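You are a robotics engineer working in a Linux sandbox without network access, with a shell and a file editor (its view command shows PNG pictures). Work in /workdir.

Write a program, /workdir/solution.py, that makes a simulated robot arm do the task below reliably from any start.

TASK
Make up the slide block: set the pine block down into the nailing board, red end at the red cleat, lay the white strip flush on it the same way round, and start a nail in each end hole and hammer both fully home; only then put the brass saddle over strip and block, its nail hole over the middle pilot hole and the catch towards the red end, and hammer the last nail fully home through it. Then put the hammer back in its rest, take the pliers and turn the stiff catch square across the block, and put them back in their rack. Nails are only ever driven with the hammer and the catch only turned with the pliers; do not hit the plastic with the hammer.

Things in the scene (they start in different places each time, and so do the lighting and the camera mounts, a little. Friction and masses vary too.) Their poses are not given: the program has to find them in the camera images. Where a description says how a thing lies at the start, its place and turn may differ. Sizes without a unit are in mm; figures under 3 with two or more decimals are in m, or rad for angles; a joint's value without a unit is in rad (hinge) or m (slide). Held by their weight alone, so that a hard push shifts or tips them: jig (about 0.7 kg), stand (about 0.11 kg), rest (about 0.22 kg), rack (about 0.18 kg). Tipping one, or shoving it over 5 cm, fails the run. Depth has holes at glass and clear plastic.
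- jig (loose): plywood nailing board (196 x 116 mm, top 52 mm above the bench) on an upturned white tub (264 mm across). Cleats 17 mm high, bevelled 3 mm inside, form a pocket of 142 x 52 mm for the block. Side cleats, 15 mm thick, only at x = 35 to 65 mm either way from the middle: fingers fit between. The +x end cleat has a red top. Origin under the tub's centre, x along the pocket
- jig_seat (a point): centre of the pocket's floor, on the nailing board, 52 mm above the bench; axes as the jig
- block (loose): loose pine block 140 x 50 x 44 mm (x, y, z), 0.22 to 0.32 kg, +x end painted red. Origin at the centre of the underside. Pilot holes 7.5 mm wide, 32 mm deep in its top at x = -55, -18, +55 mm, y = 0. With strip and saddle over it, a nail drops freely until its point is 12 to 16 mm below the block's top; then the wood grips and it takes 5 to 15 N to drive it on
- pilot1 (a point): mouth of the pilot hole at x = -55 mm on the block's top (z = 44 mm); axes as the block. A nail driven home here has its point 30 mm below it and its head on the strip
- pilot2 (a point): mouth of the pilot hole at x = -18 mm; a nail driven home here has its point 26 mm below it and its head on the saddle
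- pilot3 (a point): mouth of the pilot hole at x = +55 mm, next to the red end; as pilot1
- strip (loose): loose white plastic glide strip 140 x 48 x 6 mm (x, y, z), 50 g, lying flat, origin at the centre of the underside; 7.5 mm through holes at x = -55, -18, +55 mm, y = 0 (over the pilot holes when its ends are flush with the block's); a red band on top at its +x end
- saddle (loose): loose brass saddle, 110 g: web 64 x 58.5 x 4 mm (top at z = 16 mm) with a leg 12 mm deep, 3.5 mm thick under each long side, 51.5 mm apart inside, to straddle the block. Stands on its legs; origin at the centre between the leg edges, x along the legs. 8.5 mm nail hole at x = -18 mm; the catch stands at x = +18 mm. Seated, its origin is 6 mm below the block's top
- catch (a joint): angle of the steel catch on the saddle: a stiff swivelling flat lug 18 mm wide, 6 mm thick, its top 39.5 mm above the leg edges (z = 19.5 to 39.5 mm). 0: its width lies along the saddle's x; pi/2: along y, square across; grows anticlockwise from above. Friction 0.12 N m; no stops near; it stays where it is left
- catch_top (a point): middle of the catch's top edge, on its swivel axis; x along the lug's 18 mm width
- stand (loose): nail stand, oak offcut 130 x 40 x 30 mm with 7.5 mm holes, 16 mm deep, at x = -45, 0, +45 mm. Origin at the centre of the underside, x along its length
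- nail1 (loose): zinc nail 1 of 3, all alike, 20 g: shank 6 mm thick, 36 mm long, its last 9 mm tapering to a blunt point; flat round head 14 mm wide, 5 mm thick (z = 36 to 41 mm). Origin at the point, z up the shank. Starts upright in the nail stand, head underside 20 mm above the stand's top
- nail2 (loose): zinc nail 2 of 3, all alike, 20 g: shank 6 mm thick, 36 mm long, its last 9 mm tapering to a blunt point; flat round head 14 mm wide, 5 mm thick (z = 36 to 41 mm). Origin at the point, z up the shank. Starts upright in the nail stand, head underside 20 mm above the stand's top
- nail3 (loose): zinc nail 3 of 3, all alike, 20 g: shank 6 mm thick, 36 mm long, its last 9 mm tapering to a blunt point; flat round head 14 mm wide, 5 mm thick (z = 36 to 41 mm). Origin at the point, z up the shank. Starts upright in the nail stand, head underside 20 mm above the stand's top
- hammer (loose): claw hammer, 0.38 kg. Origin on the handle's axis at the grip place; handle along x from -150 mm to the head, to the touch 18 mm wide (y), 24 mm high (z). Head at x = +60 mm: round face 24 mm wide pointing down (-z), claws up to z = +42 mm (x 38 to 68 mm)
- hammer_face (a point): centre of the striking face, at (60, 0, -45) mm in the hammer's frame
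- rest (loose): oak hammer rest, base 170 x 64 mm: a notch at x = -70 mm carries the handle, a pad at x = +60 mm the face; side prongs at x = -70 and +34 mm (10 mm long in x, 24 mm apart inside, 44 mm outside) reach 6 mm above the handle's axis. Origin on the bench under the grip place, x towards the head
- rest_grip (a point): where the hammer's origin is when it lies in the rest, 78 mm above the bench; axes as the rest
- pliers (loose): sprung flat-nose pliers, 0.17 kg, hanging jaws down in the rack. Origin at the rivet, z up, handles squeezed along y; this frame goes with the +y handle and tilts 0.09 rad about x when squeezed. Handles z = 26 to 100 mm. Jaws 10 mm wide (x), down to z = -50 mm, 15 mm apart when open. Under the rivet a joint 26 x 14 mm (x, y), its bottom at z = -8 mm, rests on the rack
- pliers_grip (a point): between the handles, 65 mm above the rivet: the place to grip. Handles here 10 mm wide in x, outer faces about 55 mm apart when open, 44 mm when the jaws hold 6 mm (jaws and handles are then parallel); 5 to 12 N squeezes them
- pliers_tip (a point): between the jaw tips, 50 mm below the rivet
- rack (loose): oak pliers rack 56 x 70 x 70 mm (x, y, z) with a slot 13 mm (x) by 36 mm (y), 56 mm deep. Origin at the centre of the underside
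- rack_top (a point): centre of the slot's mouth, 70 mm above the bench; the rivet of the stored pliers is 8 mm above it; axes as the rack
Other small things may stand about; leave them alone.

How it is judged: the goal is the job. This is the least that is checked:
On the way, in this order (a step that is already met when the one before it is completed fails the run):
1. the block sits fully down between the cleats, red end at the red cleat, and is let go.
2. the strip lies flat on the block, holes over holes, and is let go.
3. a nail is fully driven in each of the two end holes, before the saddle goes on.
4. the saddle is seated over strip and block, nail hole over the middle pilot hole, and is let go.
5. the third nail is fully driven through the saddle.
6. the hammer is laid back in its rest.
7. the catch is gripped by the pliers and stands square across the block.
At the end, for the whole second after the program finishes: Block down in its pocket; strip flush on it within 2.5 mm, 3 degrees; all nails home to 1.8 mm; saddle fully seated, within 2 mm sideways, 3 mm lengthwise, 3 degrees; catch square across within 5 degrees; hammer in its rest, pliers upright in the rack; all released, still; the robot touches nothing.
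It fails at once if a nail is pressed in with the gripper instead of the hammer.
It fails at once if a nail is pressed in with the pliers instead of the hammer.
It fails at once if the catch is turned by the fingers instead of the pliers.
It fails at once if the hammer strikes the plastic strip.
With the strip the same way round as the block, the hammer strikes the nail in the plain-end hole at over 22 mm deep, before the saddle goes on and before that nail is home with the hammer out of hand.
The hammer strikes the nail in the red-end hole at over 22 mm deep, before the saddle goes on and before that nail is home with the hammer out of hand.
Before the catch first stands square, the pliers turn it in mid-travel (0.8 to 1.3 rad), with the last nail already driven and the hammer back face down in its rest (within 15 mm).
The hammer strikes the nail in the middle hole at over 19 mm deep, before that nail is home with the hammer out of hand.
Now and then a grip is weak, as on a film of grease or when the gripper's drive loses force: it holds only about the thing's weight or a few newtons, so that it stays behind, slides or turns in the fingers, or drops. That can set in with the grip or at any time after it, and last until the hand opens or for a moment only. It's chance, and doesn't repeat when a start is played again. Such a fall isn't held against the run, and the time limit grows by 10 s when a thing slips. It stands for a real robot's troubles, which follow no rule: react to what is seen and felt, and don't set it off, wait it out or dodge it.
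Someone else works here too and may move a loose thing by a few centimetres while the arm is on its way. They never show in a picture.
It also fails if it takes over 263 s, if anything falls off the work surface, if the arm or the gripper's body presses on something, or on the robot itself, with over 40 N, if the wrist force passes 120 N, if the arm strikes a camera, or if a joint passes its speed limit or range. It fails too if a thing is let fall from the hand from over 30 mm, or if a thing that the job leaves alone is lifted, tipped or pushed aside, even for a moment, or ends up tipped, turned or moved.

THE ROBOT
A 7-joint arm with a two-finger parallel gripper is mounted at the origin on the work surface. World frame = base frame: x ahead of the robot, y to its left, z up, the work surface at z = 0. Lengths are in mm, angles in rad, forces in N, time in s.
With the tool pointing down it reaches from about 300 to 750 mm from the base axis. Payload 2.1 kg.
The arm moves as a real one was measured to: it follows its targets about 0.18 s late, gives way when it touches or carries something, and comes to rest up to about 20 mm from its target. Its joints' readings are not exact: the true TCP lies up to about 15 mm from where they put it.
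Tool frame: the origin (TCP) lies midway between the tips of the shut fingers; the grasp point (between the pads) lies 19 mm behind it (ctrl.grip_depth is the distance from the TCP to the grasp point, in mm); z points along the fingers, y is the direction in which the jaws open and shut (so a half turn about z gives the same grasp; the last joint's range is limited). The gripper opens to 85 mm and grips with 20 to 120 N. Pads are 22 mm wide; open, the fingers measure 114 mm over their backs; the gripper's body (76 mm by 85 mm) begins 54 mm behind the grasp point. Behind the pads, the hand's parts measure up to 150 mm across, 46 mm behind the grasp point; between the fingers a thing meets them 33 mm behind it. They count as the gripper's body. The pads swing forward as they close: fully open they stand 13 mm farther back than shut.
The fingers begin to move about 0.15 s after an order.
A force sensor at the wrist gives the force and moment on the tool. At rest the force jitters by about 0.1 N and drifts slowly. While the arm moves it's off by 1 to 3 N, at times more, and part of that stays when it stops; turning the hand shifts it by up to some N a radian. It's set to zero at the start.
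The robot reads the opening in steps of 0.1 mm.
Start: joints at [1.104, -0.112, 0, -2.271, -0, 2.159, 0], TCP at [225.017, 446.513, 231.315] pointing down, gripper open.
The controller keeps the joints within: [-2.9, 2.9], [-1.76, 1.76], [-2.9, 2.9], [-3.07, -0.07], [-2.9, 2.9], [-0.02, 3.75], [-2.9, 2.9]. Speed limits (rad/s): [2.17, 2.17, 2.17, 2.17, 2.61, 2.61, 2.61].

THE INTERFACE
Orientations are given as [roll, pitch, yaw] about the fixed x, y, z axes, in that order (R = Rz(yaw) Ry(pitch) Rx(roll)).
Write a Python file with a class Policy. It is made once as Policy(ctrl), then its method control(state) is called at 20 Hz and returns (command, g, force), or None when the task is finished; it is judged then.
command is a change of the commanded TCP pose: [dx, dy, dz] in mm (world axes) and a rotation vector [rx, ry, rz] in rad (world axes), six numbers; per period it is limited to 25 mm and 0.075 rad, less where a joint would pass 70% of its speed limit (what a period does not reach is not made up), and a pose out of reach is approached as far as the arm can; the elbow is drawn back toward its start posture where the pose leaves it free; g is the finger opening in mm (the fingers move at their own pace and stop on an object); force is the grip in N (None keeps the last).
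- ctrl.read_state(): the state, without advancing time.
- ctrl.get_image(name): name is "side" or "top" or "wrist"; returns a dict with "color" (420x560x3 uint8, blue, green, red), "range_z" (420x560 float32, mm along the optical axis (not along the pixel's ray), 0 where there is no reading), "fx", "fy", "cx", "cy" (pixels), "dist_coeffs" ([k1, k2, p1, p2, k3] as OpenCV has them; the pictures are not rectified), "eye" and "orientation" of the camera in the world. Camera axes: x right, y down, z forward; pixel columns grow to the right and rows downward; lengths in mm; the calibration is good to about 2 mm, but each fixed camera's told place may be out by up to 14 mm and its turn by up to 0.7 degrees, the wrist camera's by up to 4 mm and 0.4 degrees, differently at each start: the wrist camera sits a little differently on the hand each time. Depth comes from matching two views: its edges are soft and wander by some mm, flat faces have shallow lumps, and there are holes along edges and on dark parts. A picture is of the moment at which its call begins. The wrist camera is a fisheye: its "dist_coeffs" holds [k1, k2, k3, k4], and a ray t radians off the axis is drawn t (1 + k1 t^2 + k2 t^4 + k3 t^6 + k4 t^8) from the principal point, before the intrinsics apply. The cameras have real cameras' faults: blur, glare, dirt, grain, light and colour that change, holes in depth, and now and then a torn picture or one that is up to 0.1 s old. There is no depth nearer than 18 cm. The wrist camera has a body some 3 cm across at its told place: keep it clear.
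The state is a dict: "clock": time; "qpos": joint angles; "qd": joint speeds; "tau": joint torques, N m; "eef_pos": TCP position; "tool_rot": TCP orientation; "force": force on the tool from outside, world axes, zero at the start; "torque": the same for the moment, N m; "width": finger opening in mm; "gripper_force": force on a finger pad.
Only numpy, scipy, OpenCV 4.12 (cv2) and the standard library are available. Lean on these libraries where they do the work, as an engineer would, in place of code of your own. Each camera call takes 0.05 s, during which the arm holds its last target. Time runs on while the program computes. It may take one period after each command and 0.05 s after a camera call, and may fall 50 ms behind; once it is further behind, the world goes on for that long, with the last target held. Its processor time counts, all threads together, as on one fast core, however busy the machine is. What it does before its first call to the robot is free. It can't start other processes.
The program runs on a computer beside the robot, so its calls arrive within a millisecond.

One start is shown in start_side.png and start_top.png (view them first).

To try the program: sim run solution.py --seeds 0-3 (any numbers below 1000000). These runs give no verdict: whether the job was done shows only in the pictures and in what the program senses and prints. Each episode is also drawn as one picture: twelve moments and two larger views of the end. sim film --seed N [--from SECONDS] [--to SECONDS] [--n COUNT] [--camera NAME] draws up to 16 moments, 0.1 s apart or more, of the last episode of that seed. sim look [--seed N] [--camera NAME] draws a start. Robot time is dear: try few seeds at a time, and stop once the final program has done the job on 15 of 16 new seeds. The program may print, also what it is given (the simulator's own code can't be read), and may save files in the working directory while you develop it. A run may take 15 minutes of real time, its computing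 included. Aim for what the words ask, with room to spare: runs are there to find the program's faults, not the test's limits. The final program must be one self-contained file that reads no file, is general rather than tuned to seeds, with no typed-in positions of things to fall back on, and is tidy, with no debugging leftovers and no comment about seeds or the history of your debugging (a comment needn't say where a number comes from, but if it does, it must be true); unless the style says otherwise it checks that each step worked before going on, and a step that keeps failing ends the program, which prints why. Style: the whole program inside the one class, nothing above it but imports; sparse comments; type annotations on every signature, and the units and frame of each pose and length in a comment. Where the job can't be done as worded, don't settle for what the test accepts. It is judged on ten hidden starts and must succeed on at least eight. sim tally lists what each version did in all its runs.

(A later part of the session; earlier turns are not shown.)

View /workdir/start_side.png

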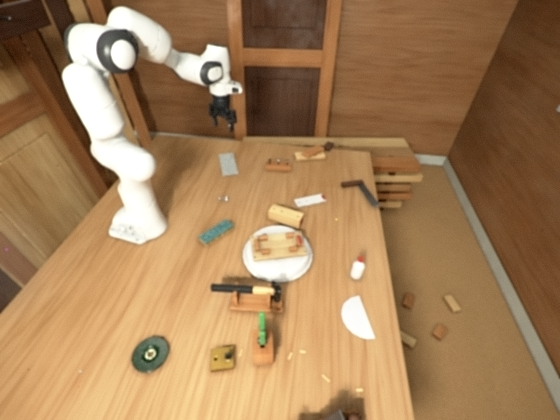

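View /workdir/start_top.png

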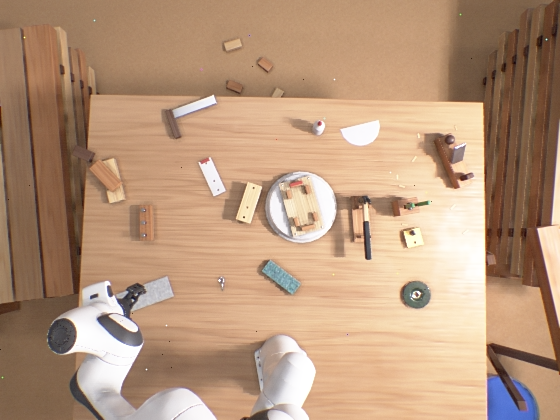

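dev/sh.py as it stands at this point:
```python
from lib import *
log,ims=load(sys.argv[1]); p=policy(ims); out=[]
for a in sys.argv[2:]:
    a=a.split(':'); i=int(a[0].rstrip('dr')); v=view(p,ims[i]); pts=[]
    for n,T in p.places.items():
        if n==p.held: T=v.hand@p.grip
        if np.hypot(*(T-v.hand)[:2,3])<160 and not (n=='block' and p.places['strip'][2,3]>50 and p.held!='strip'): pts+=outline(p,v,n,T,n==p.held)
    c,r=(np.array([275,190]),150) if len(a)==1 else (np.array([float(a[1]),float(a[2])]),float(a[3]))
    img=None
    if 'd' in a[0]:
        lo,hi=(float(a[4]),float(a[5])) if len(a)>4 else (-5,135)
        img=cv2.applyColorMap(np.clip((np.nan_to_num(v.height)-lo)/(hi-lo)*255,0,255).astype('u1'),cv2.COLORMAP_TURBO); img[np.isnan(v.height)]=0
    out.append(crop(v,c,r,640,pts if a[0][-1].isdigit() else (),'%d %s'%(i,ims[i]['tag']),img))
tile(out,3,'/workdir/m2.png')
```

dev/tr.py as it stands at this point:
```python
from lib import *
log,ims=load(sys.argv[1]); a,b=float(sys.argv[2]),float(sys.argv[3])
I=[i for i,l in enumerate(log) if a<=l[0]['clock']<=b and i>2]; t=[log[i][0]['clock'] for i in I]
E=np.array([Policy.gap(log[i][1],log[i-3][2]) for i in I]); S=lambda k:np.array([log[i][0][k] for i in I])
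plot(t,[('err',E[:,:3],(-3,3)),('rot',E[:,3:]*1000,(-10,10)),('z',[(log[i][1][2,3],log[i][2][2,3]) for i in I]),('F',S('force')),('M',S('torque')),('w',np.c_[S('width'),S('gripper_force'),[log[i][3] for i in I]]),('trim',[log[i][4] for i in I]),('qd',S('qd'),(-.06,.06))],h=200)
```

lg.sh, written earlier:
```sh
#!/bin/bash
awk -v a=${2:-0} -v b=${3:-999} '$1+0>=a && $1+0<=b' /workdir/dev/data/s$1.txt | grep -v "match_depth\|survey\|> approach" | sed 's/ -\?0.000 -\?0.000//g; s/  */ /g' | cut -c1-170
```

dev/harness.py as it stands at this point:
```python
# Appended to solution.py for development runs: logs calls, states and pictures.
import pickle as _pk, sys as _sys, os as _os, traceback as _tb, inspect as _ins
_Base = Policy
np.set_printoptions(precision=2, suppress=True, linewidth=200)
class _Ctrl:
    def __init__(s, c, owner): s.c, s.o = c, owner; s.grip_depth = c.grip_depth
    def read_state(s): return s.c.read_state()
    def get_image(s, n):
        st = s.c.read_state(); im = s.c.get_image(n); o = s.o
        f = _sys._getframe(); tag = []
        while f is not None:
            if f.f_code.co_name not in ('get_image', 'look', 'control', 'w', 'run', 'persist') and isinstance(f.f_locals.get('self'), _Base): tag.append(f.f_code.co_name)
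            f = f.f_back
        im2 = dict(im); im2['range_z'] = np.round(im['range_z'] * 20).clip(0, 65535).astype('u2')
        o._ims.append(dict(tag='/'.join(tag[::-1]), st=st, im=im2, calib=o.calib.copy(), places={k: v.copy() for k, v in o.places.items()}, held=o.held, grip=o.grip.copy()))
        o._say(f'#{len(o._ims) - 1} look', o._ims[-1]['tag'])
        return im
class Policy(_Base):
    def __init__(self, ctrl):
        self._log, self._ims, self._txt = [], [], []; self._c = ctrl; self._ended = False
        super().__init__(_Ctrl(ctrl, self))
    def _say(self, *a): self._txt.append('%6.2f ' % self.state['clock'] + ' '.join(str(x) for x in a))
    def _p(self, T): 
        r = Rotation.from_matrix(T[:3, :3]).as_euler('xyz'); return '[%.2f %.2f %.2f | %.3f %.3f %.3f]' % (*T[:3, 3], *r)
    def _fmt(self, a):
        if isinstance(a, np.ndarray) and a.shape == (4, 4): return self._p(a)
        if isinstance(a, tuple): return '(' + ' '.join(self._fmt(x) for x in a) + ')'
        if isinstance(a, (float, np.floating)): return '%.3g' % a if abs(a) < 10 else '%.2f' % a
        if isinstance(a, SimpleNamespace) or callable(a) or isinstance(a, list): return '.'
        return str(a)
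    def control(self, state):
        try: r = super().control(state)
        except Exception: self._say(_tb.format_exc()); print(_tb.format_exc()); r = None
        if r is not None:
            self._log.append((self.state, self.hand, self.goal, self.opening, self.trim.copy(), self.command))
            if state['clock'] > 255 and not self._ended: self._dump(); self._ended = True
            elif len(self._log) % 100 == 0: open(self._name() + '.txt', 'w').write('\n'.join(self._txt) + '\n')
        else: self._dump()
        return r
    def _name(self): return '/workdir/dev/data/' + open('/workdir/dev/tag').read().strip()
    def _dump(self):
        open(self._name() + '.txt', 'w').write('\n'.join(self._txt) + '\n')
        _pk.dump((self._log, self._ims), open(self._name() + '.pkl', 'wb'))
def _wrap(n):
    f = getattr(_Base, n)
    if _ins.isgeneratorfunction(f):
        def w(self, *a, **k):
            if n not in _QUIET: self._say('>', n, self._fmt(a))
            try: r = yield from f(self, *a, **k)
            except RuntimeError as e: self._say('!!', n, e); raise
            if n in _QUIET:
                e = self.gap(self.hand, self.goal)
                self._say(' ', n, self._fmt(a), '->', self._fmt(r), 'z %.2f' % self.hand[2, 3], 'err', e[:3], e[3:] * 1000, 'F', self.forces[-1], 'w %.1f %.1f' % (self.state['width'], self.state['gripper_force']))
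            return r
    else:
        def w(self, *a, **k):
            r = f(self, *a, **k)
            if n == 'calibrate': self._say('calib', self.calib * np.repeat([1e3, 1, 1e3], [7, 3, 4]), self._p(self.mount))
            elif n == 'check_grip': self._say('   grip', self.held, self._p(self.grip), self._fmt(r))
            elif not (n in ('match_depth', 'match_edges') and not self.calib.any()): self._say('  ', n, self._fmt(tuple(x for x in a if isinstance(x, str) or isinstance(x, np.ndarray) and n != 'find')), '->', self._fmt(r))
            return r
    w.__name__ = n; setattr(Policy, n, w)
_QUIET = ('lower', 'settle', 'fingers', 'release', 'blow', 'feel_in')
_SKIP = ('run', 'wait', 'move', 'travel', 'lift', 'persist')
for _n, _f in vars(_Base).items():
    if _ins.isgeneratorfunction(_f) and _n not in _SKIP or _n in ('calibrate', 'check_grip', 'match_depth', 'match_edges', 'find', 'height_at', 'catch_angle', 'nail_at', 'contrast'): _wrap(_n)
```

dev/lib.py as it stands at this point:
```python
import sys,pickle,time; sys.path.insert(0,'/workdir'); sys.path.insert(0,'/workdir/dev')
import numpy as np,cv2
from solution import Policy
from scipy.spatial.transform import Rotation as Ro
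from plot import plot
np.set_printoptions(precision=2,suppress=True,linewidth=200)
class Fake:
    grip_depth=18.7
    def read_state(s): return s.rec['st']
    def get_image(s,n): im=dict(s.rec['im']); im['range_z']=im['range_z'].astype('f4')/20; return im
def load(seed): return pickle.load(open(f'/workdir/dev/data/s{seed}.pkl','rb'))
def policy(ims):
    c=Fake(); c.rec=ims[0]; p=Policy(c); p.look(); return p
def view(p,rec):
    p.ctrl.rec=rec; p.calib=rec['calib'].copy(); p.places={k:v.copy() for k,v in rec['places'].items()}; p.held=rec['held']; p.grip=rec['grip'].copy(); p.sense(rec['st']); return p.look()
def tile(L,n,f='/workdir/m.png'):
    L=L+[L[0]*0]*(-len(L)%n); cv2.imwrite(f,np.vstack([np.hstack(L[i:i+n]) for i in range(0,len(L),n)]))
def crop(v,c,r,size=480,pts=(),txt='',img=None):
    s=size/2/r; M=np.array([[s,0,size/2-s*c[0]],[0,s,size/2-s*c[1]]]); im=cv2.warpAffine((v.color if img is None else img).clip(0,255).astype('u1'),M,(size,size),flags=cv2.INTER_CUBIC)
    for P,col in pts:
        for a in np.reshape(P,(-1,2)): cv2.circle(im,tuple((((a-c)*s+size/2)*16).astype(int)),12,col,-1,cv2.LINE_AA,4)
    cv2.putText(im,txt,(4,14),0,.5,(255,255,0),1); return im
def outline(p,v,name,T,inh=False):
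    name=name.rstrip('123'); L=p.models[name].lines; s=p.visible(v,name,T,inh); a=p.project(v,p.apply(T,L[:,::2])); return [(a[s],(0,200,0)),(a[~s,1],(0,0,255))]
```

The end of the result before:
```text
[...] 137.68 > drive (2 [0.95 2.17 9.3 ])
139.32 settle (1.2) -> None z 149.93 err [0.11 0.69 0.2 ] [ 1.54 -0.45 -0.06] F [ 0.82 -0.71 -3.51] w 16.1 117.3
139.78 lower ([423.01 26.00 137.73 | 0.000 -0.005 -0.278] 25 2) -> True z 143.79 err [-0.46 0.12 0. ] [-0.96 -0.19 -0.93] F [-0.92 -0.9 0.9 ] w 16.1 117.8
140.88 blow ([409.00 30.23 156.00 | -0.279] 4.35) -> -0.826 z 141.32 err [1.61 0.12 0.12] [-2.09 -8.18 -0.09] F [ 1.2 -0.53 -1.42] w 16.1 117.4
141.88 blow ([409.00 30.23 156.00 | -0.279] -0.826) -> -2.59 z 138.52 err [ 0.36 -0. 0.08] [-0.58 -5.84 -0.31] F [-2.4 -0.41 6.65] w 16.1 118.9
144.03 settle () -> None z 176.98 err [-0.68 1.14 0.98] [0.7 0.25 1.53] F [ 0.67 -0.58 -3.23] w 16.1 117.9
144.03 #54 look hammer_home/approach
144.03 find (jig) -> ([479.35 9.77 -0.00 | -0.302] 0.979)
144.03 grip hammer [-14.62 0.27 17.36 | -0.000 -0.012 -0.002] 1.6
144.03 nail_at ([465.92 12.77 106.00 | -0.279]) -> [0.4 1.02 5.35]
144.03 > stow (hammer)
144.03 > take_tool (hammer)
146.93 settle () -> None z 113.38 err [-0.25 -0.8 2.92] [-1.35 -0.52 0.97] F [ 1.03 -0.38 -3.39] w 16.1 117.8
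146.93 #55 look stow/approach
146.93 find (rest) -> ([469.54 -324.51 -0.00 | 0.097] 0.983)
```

```bash
cd /workdir && bash dev/lg.sh 0 146 263 | grep -v "height_at" | head -150; bash dev/lg.sh 0 94 118 | grep "match_edges (saddle\|match_edges (strip\|grip"; ls -la dev/data
```

View /workdir/pics/film_9_0.png

```text
146.93 settle () -> None z 113.38 err [-0.25 -0.8 2.92] [-1.35 -0.52 0.97] F [ 1.03 -0.38 -3.39] w 16.1 117.8
146.93 #55 look stow/approach
146.93 match_edges (rest [468.72 -322.97 -0.00 | 0.098]) -> ([469.54 -324.51 -0.00 | 0.097] 0.679)
146.93 find (rest) -> ([469.54 -324.51 -0.00 | 0.097] 0.983)
146.93 match_edges (hammer [507.17 -361.79 130.91 | -0.001 -0.000 0.098]) -> ([507.32 -361.49 130.92 | -0.001 -0.001 0.100] 1)
146.93 match_edges (hammer [507.17 -361.79 130.91 | -0.001 -0.000 0.098]) -> ([507.30 -361.48 131.02 | -0.001 -0.002 0.100] 1)
146.93 grip hammer [-14.44 0.55 17.37 | -0.000 -0.013 0.000] 0.436
148.43 settle (0.7) -> None z 84.19 err [ 0.19 -0.21 -0.26] [ 0.38 -1.33 -0.65] F [ 1.21 -0.52 -3.28] w 16.1 117.9
149.18 lower ([483.74 -323.69 57.45 | 0.000 0.013 0.097] 45 4) -> True z 61.46 err [-0.57 0.09 0. ] [ 1.4 0.63 -1.08] F [-4.79 4.16 10.83] w 16.1 120.5
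149.18 feel_in ([469.54 -324.51 78.00 | 0.097] 45 4 3) -> None z 61.46 err [-0.57 0.09 0. ] [ 1.4 0.63 -1.08] F [-4.79 4.16 10.83] w 16.1 120.5
149.53 release () -> None z 62.00 err [ 0.41 -0.46 0.54] [-0.43 -1.71 -0.44] F [ 0.77 -0.13 0.19] w 39.9 0.0
150.22 > in_holder (hammer)
151.28 settle () -> None z 150.02 err [ 0.05 -0.17 0.02] [-0.17 -0.61 -0.42] F [ 0.69 -0.1 -0.24] w 40.0 0.0
151.28 #56 look stow/in_holder/approach
151.28 match_edges (rest [467.81 -324.51 -0.00 | 0.081]) -> ([469.08 -324.58 -0.00 | 0.093] 0.897)
151.28 find (rest) -> ([469.08 -324.58 -0.00 | 0.093] 0.961)
151.28 match_edges (hammer [469.08 -324.58 78.00 | 0.093]) -> ([469.81 -325.20 78.00 | 0.094] 1)
151.28 > turn_catch ()
151.28 > take_tool (pliers)
151.28 > in_holder (pliers)
153.38 settle () -> None z 200.12 err [-0.22 -0.38 0.12] [-1.44 -0.08 -2.58] F [ 0.63 -0.27 -0.21] w 76.0 0.0
153.38 #57 look turn_catch/take_tool/in_holder/approach
153.38 match_edges (rack [644.09 -270.69 0.00 | 0.207]) -> ([643.09 -270.14 0.00 | 0.223] 0.667)
153.38 find (rack) -> ([643.09 -270.14 0.00 | 0.223] 0.999)
153.38 > pick (pliers)
154.68 lower ([643.09 -270.14 130.03 | 0.223] 110 8) -> False z 131.09 err [ 0.33 -0.31 1.06] [-0.64 -1.04 -0.33] F [0.96 0.41 0.19] w 76.0 0.0
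154.88 settle (1) -> None z 130.39 err [-0.06 -0.15 0.36] [-0.23 -0.07 -0.28] F [ 1.08 0.11 -0.03] w 70.3 0.0
155.47 fingers (52.00) -> None z 132.87 err [ 1.33 -0.72 2.84] [-3.88 -4.2 0.53] F [ 0.64 -0.41 4.54] w 52.1 5.8
156.32 #58 look turn_catch/take_tool/pick
156.32 grip pliers [-1.32 0.00 -54.86 | 0.000 0.003 0.000] 0
156.32 > see_catch ()
158.88 settle () -> None z 245.07 err [0.04 0.36 0.21] [-0.59 -0.27 1.69] F [ 0.52 -0.65 -1.22] w 52.1 5.0
158.88 #59 look turn_catch/see_catch/approach
158.88 match_edges (jig [481.70 7.77 -0.00 | -0.292]) -> ([482.15 8.09 -0.00 | -0.288] 0.787)
158.88 find (jig) -> ([482.15 8.09 -0.00 | -0.288] 0.992)
158.88 match_edges (saddle [486.05 6.19 90.00 | -0.265]) -> ([483.41 7.85 90.00 | -0.289] 0.679)
158.88 #60 look turn_catch/see_catch/refine
158.88 match_edges (saddle [486.05 6.19 90.00 | -0.265]) -> ([483.37 7.82 90.00 | -0.289] 0.679)
158.88 #61 look turn_catch/see_catch
158.88 #62 look turn_catch/see_catch
158.88 catch_angle () -> 0.559
158.88 catch_angle () -> 0.524
158.88 catch_angle () -> 0.524
160.62 settle (0.7) -> None z 238.62 err [-0.05 0.32 -0.24] [ 0.68 -0. -1.57] F [ 0.44 0.13 -1.58] w 52.1 5.0
160.62 #63 look turn_catch
161.82 lower ([501.75 2.97 218.86 | 0.000 -0.003 0.235] 30 2) -> False z 218.50 err [-0.26 0.14 -0.36] [0.25 1.26 0.96] F [ 0.69 0.04 -1.12] w 52.1 5.0
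162.53 fingers (0) -> None z 219.84 err [ 0.48 -0.37 0.97] [-0.42 -2.19 1.09] F [ 0.77 -0.79 -0.46] w 39.5 60.9
162.53 #64 look turn_catch
166.03 settle (0.6) -> None z 219.70 err [ 0.95 -0.49 0.83] [-0.2 -3.35 -1. ] F [ 1.23 -0.5 2.1 ] w 39.5 61.2
166.03 #65 look turn_catch
166.47 fingers (52.00) -> None z 216.26 err [-1.13 -0.37 -2.6 ] [-0.29 6.33 -0.61] F [ 0.06 0.54 -1.16] w 52.0 5.0
167.12 > see_catch ()
169.57 settle () -> None z 244.95 err [0.03 0.52 0.09] [-1.53 0.04 3.24] F [ 0.67 -0.93 -1.59] w 52.0 5.0
169.57 #66 look turn_catch/see_catch/approach
169.57 match_edges (jig [482.15 8.09 -0.00 | -0.289]) -> ([482.61 8.43 -0.00 | -0.291] 0.516)
169.57 find (jig) -> ([482.61 8.43 -0.00 | -0.291] 0.999)
169.57 match_edges (saddle [483.39 7.84 90.00 | -0.289]) -> ([482.47 7.78 90.00 | -0.264] 0.643)
169.57 #67 look turn_catch/see_catch/refine
169.57 match_edges (saddle [483.39 7.84 90.00 | -0.289]) -> ([482.34 8.07 90.00 | -0.269] 0.75)
169.57 #68 look turn_catch/see_catch
169.57 #69 look turn_catch/see_catch
169.57 catch_angle () -> 1.52
169.57 catch_angle () -> 1.48
169.57 catch_angle () -> 1.61
169.57 > stow (pliers)
169.57 > take_tool (pliers)
171.88 settle () -> None z 197.35 err [-0.1 0.26 0.49] [-0.1 -0.59 0.42] F [ 0.66 -0.12 -1.59] w 52.0 5.0
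171.88 #70 look stow/approach
171.88 match_edges (rack [643.09 -271.08 0.00 | 0.220]) -> ([644.15 -270.66 0.00 | 0.234] 0.773)
171.88 find (rack) -> ([644.15 -270.66 0.00 | 0.234] 1)
171.88 grip pliers [-1.32 0.00 -54.86 | 0.000 0.003 0.000] 0
173.38 settle (0.7) -> None z 179.61 err [ 0.12 0.55 -0.26] [0.41 0.16 1.4 ] F [ 0.57 -0.05 -1.9 ] w 52.0 5.0
174.68 lower ([645.26 -270.40 129.86 | -0.000 -0.003 0.234] 45 4) -> True z 133.30 err [-0.13 0.3 0. ] [0.23 0.93 0.56] F [-0.09 0.92 4.08] w 52.0 6.1
174.68 feel_in ([644.15 -270.66 78.00 | 0.234] 45 4 3) -> None z 133.30 err [-0.13 0.3 0. ] [0.23 0.93 0.56] F [-0.09 0.92 4.08] w 52.0 6.1
174.97 release () -> None z 133.31 err [0.29 0.49 0.01] [ 0.11 -0.23 0.94] F [ 0.63 -0.08 0.02] w 71.3 0.0
175.68 > in_holder (pliers)
176.57 settle () -> None z 198.52 err [-0.77 -0.77 -1.48] [0.46 0.53 0.6 ] F [0.72 0.03 0.11] w 72.0 0.0
176.57 #71 look stow/in_holder/approach
176.57 match_edges (rack [644.15 -270.66 0.00 | 0.248]) -> ([644.23 -270.12 0.00 | 0.252] 0.667)
176.57 find (rack) -> ([644.23 -270.12 0.00 | 0.252] 0.993)
 94.78 match_edges (saddle [492.11 -450.98 18.64 | -0.003 -0.003 -0.093]) -> ([491.96 -451.11 18.57 | -0.003 -0.003 -0.088] 0.8)
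 94.78 match_edges (saddle [492.11 -450.98 18.64 | -0.003 -0.003 -0.093]) -> ([492.55 -451.23 17.57 | -0.003 -0.013 -0.090] 0.733)
 94.78 grip saddle [0.08 -0.14 2.59 | -0.000 -0.001 0.005] 0.469
 98.17 match_edges (saddle [512.60 -0.29 124.54 | -0.002 0.001 -0.293]) -> ([513.34 -0.12 124.43 | -0.002 -0.000 -0.295] 0.667)
 98.17 match_edges (saddle [515.35 -1.13 125.16 | -0.005 -0.399 -0.292]) -> ([517.41 -1.74 129.34 | -0.005 -0.366 -0.291] 0.267)
 98.17 match_edges (saddle [514.69 -0.93 124.90 | -0.004 -0.299 -0.292]) -> ([517.45 -1.92 128.78 | -0.003 -0.259 -0.296] 0.733)
 98.17 match_edges (saddle [514.01 -0.72 124.70 | -0.003 -0.199 -0.293]) -> ([516.48 -1.54 126.86 | -0.003 -0.176 -0.295] 0.733)
 98.17 match_edges (saddle [513.31 -0.50 124.59 | -0.003 -0.099 -0.293]) -> ([515.39 -1.14 125.06 | -0.003 -0.096 -0.295] 0.667)
 98.17 match_edges (saddle [512.60 -0.29 124.54 | -0.002 0.001 -0.293]) -> ([514.17 -0.71 123.25 | -0.002 -0.017 -0.295] 0.667)
 98.17 match_edges (saddle [511.89 -0.07 124.57 | -0.002 0.100 -0.294]) -> ([512.69 -0.17 121.66 | -0.002 0.064 -0.294] 0.667)
 98.17 match_edges (saddle [511.19 0.15 124.67 | -0.001 0.200 -0.294]) -> ([508.07 0.42 125.23 | -0.001 0.175 -0.293] 0.6)
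 98.17 match_edges (saddle [510.50 0.36 124.85 | -0.001 0.300 -0.294]) -> ([510.69 -0.28 124.81 | -0.000 0.316 -0.292] 0.267)
 98.17 match_edges (saddle [509.84 0.57 125.10 | -0.000 0.400 -0.294]) -> ([513.31 0.34 124.95 | -0.001 0.439 -0.296] 0.467)
 98.17 match_edges (saddle [515.34 -1.15 118.16 | -0.005 -0.399 -0.292]) -> ([520.65 -2.20 120.09 | -0.004 -0.379 -0.294] 0.4)
 98.17 match_edges (saddle [514.68 -0.94 117.90 | -0.004 -0.299 -0.292]) -> ([519.73 -1.85 118.44 | -0.004 -0.286 -0.294] 0.333)
 98.17 match_edges (saddle [513.99 -0.73 117.70 | -0.003 -0.199 -0.293]) -> ([518.21 -1.50 117.61 | -0.003 -0.189 -0.294] 0.333)
 98.17 match_edges (saddle [513.30 -0.52 117.59 | -0.003 -0.099 -0.293]) -> ([515.22 -1.21 123.45 | -0.003 -0.065 -0.295] 0.667)
 98.17 match_edges (saddle [512.59 -0.30 117.54 | -0.002 0.001 -0.293]) -> ([511.79 -0.42 120.40 | -0.002 0.028 -0.293] 0.467)
 98.17 match_edges (saddle [511.88 -0.08 117.57 | -0.002 0.100 -0.294]) -> ([512.51 -0.28 120.01 | -0.002 0.093 -0.294] 0.667)
 98.17 match_edges (saddle [511.18 0.13 117.67 | -0.001 0.200 -0.294]) -> ([508.70 0.58 117.13 | -0.001 0.210 -0.293] 0.467)
 98.17 match_edges (saddle [510.49 0.35 117.85 | -0.001 0.300 -0.294]) -> ([506.81 1.22 116.16 | -0.001 0.271 -0.293] 0.533)
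 98.17 match_edges (saddle [509.83 0.55 118.10 | -0.000 0.400 -0.294]) -> ([512.67 -0.34 114.02 | -0.000 0.408 -0.294] 0.4)
 98.17 match_edges (saddle [515.33 -1.16 111.16 | -0.005 -0.399 -0.292]) -> ([511.22 0.50 110.22 | -0.004 -0.413 -0.293] 0.333)
 98.17 match_edges (saddle [514.67 -0.96 110.90 | -0.004 -0.299 -0.292]) -> ([514.18 -0.02 111.23 | -0.004 -0.300 -0.294] 0.267)
 98.17 match_edges (saddle [513.98 -0.75 110.70 | -0.003 -0.199 -0.293]) -> ([519.10 -1.94 112.67 | -0.003 -0.163 -0.294] 0.333)
 98.17 match_edges (saddle [513.28 -0.53 110.59 | -0.003 -0.099 -0.293]) -> ([517.58 -1.27 111.14 | -0.003 -0.070 -0.294] 0.333)
 98.17 match_edges (saddle [512.58 -0.31 110.54 | -0.002 0.001 -0.293]) -> ([515.93 -0.65 109.89 | -0.002 0.017 -0.295] 0.333)
 98.17 match_edges (saddle [511.87 -0.10 110.57 | -0.002 0.100 -0.294]) -> ([511.69 -0.28 113.47 | -0.002 0.124 -0.293] 0.333)
 98.17 match_edges (saddle [511.17 0.12 110.67 | -0.001 0.200 -0.294]) -> ([508.88 0.33 114.76 | -0.001 0.213 -0.293] 0.533)
 98.17 match_edges (saddle [510.48 0.33 110.85 | -0.001 0.300 -0.294]) -> ([506.83 0.95 114.19 | -0.000 0.300 -0.292] 0.467)
 98.17 match_edges (saddle [509.81 0.54 111.10 | -0.000 0.400 -0.294]) -> ([512.33 -0.11 112.54 | -0.000 0.451 -0.293] 0.375)
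 98.17 grip saddle [5.19 -0.28 6.83 | -0.001 -0.260 0.002] 19.62
 98.17 match_edges (strip [483.03 7.26 96.00 | -0.309]) -> ([483.15 7.69 96.00 | -0.295] 0.75)
 98.17 match_edges (strip [483.03 7.26 96.00 | -0.309]) -> ([483.21 7.89 96.00 | -0.291] 0.75)
105.88 match_edges (saddle [512.40 0.58 125.17 | 0.001 -0.000 -0.290]) -> ([511.62 0.94 125.23 | 0.001 -0.000 -0.299] 0.8)
105.88 match_edges (saddle [512.40 0.58 125.17 | 0.001 -0.000 -0.290]) -> ([511.49 1.10 125.58 | 0.001 0.005 -0.295] 0.667)
105.88 grip saddle [4.35 -0.16 6.67 | 0.002 -0.260 -0.007] 1.31
105.88 match_edges (strip [486.17 7.04 96.00 | -0.292]) -> ([483.56 7.52 96.00 | -0.295] 0.667)
105.88 match_edges (strip [486.17 7.04 96.00 | -0.292]) -> ([483.62 7.70 96.00 | -0.291] 0.767)
112.42 match_edges (saddle [515.03 0.23 125.40 | 0.001 -0.000 -0.287]) -> ([514.91 -0.09 125.52 | 0.001 0.001 -0.292] 0.733)
112.42 match_edges (saddle [516.40 -0.17 127.05 | 0.004 -0.400 -0.289]) -> ([518.72 -1.15 134.09 | 0.006 -0.351 -0.293] 0.8)
112.42 match_edges (saddle [516.12 -0.08 126.58 | 0.003 -0.300 -0.288]) -> ([518.07 -0.80 131.96 | 0.005 -0.265 -0.292] 0.733)
112.42 match_edges (saddle [515.79 0.01 126.15 | 0.003 -0.200 -0.288]) -> ([516.92 -0.38 130.46 | 0.003 -0.168 -0.289] 0.733)
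112.42 match_edges (saddle [515.43 0.11 125.76 | 0.002 -0.100 -0.287]) -> ([515.83 -0.07 128.36 | 0.002 -0.077 -0.288] 0.667)
112.42 match_edges (saddle [515.03 0.23 125.40 | 0.001 -0.000 -0.287]) -> ([514.62 0.24 126.32 | 0.001 0.009 -0.288] 0.667)
112.42 match_edges (saddle [514.60 0.36 125.09 | 0.001 0.100 -0.287]) -> ([513.27 0.52 124.25 | 0.000 0.094 -0.290] 0.733)
112.42 match_edges (saddle [514.14 0.49 124.82 | 0.000 0.200 -0.287]) -> ([511.81 0.93 122.71 | -0.000 0.173 -0.290] 0.867)
112.42 match_edges (saddle [513.66 0.63 124.60 | -0.001 0.300 -0.287]) -> ([510.18 1.41 121.44 | -0.001 0.252 -0.289] 0.8)
112.42 match_edges (saddle [513.16 0.77 124.44 | -0.001 0.400 -0.287]) -> ([513.11 1.01 120.32 | -0.001 0.377 -0.287] 0.333)
112.42 match_edges (saddle [514.67 0.34 120.28 | 0.004 -0.400 -0.289]) -> ([518.75 -0.87 122.24 | 0.005 -0.374 -0.290] 0.6)
112.42 match_edges (saddle [514.39 0.42 119.82 | 0.003 -0.300 -0.288]) -> ([518.29 -1.56 126.00 | 0.005 -0.243 -0.292] 0.667)
112.42 match_edges (saddle [514.07 0.52 119.39 | 0.003 -0.200 -0.288]) -> ([518.39 -1.59 121.34 | 0.003 -0.179 -0.287] 0.533)
112.42 match_edges (saddle [513.71 0.62 118.99 | 0.002 -0.100 -0.287]) -> ([515.64 -0.22 125.67 | 0.002 -0.048 -0.289] 0.667)
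112.42 match_edges (saddle [513.31 0.74 118.63 | 0.001 -0.000 -0.287]) -> ([514.09 0.22 124.70 | 0.001 0.044 -0.289] 0.8)
112.42 match_edges (saddle [512.88 0.86 118.32 | 0.001 0.100 -0.287]) -> ([512.80 0.45 122.12 | 0.001 0.134 -0.288] 0.867)
112.42 match_edges (saddle [512.42 1.00 118.05 | 0.000 0.200 -0.287]) -> ([511.33 0.93 120.91 | -0.000 0.211 -0.288] 0.867)
112.42 match_edges (saddle [511.93 1.14 117.84 | -0.001 0.300 -0.287]) -> ([509.70 1.43 119.71 | -0.001 0.287 -0.288] 0.867)
112.42 match_edges (saddle [511.43 1.28 117.67 | -0.001 0.400 -0.287]) -> ([508.07 1.96 118.81 | -0.002 0.362 -0.288] 0.8)
112.42 match_edges (saddle [512.95 0.85 113.52 | 0.004 -0.400 -0.289]) -> ([519.38 -0.67 113.50 | 0.005 -0.388 -0.292] 0.4)
112.42 match_edges (saddle [512.67 0.93 113.05 | 0.003 -0.300 -0.288]) -> ([518.19 -0.97 116.18 | 0.003 -0.259 -0.287] 0.6)
112.42 match_edges (saddle [512.35 1.03 112.62 | 0.003 -0.200 -0.288]) -> ([517.30 -0.74 115.03 | 0.003 -0.166 -0.290] 0.533)
112.42 match_edges (saddle [511.98 1.13 112.22 | 0.002 -0.100 -0.287]) -> ([516.16 -0.49 113.60 | 0.002 -0.076 -0.290] 0.533)
112.42 match_edges (saddle [511.58 1.25 111.87 | 0.001 -0.000 -0.287]) -> ([514.81 -0.09 112.21 | 0.001 0.013 -0.289] 0.533)
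112.42 match_edges (saddle [511.15 1.37 111.56 | 0.001 0.100 -0.287]) -> ([513.09 0.57 111.61 | 0.001 0.109 -0.289] 0.6)
112.42 match_edges (saddle [510.69 1.50 111.29 | 0.000 0.200 -0.287]) -> ([511.28 1.06 112.11 | -0.000 0.199 -0.289] 0.667)
112.42 match_edges (saddle [510.21 1.64 111.07 | -0.001 0.300 -0.287]) -> ([509.57 1.81 110.82 | -0.001 0.301 -0.288] 0.667)
112.42 match_edges (saddle [509.71 1.79 110.91 | -0.001 0.400 -0.287]) -> ([507.61 1.61 116.22 | -0.001 0.386 -0.287] 0.933)
112.42 grip saddle [-0.56 -0.91 -4.13 | -0.001 0.126 -0.007] 31.18
112.42 match_edges (strip [483.59 7.61 96.00 | -0.293]) -> ([483.63 7.70 96.00 | -0.291] 0.767)
112.42 match_edges (strip [483.59 7.61 96.00 | -0.293]) -> ([483.57 7.62 96.00 | -0.292] 0.733)
total 153716
drwxr-xr-x 2 agent agent     4096 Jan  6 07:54 .
drwxr-xr-x 3 agent agent     4096 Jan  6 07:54 ..
-rw-r--r-- 1 agent agent      240 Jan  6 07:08 cal0.npy
-rw-r--r-- 1 agent agent 51750992 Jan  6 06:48 p1.pkl
-rw-r--r-- 1 agent agent 38464516 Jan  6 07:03 p2.pkl
-rw-r--r-- 1 agent agent      889 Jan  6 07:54 s0.out
-rw-r--r-- 1 agent agent 67108864 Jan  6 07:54 s0.pkl
-rw-r--r-- 1 agent agent    57475 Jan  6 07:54 s0.txt
```

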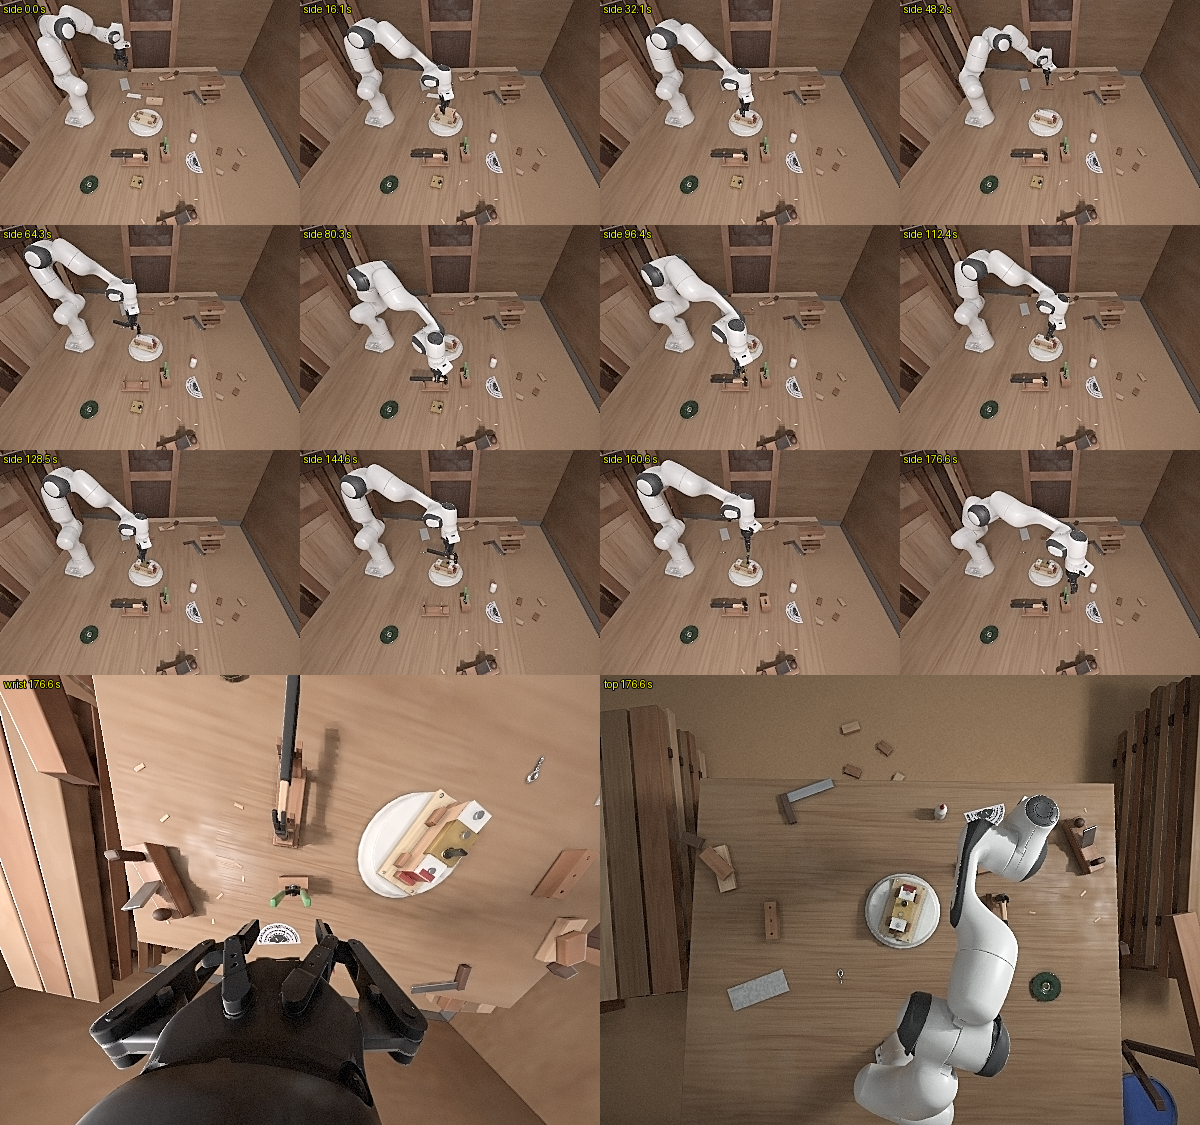

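```bash
cd /workdir && python3 - <<'E'
import pickle,zlib
u=pickle._Unpickler(open('dev/data/s0.pkl','rb'))
try: u.load()
except Exception as e: print(repr(e))
st=[*u.metastack,u.stack]
for s in st: print(len(s),[type(x).__name__ for x in s[:4]])
log=st[0][0]; ims=[x for x in st[1] if isinstance(x,dict) and 'im' in x]
print(len(log),len(ims))
pickle.dump(log,open('dev/data/s0.log.pkl','wb'))
for i in range(0,len(ims),30): pickle.dump(ims[i:i+30],open(f'dev/data/s0.im{i//30:02d}.pkl','wb'))
s=open('dev/harness.py').read()
s=s.replace("_pk.dump((self._log, self._ims), open(self._name() + '.pkl', 'wb'))","""_pk.dump(self._log, open(self._name() + '.log.pkl', 'wb'))
        for i in range(0, len(self._ims), 30): _pk.dump(self._ims[i:i + 30], open(self._name() + '.im%02d.pkl' % (i // 30), 'wb'))""")
open('dev/harness.py','w').write(s)
s=open('dev/lib.py').read()
s=s.replace("def load(seed): return pickle.load(open(f'/workdir/dev/data/s{seed}.pkl','rb'))","""def load(seed):
    import glob
    return pickle.load(open(f'/workdir/dev/data/s{seed}.log.pkl','rb')),[r for f in sorted(glob.glob(f'/workdir/dev/data/s{seed}.im*.pkl')) for r in pickle.load(open(f,'rb'))]""")
open('dev/lib.py','w').write(s)
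E
rm dev/data/s0.pkl; df -h /workdir | tail -1; python3 dev/sh.py 0 34:275:230:90 38:275:230:90 38r:275:230:90 42r:275:230:90 44:275:190:90 50r:275:190:90; python3 dev/tr.py 0 86 89
```

View /workdir/m2.png

View /workdir/m.png

```text
EOFError()
2 ['list', 'list']
54 ['dict', 'dict', 'dict', 'dict']
6 ['str', 'str', 'str', 'dict']
4 ['str', 'ndarray', 'str', 'ndarray']
5 ['int', 'tuple', 'UInt16DType', 'bool']
3451 53
/dev/vda        252G  2.3G   79G   3% /
```

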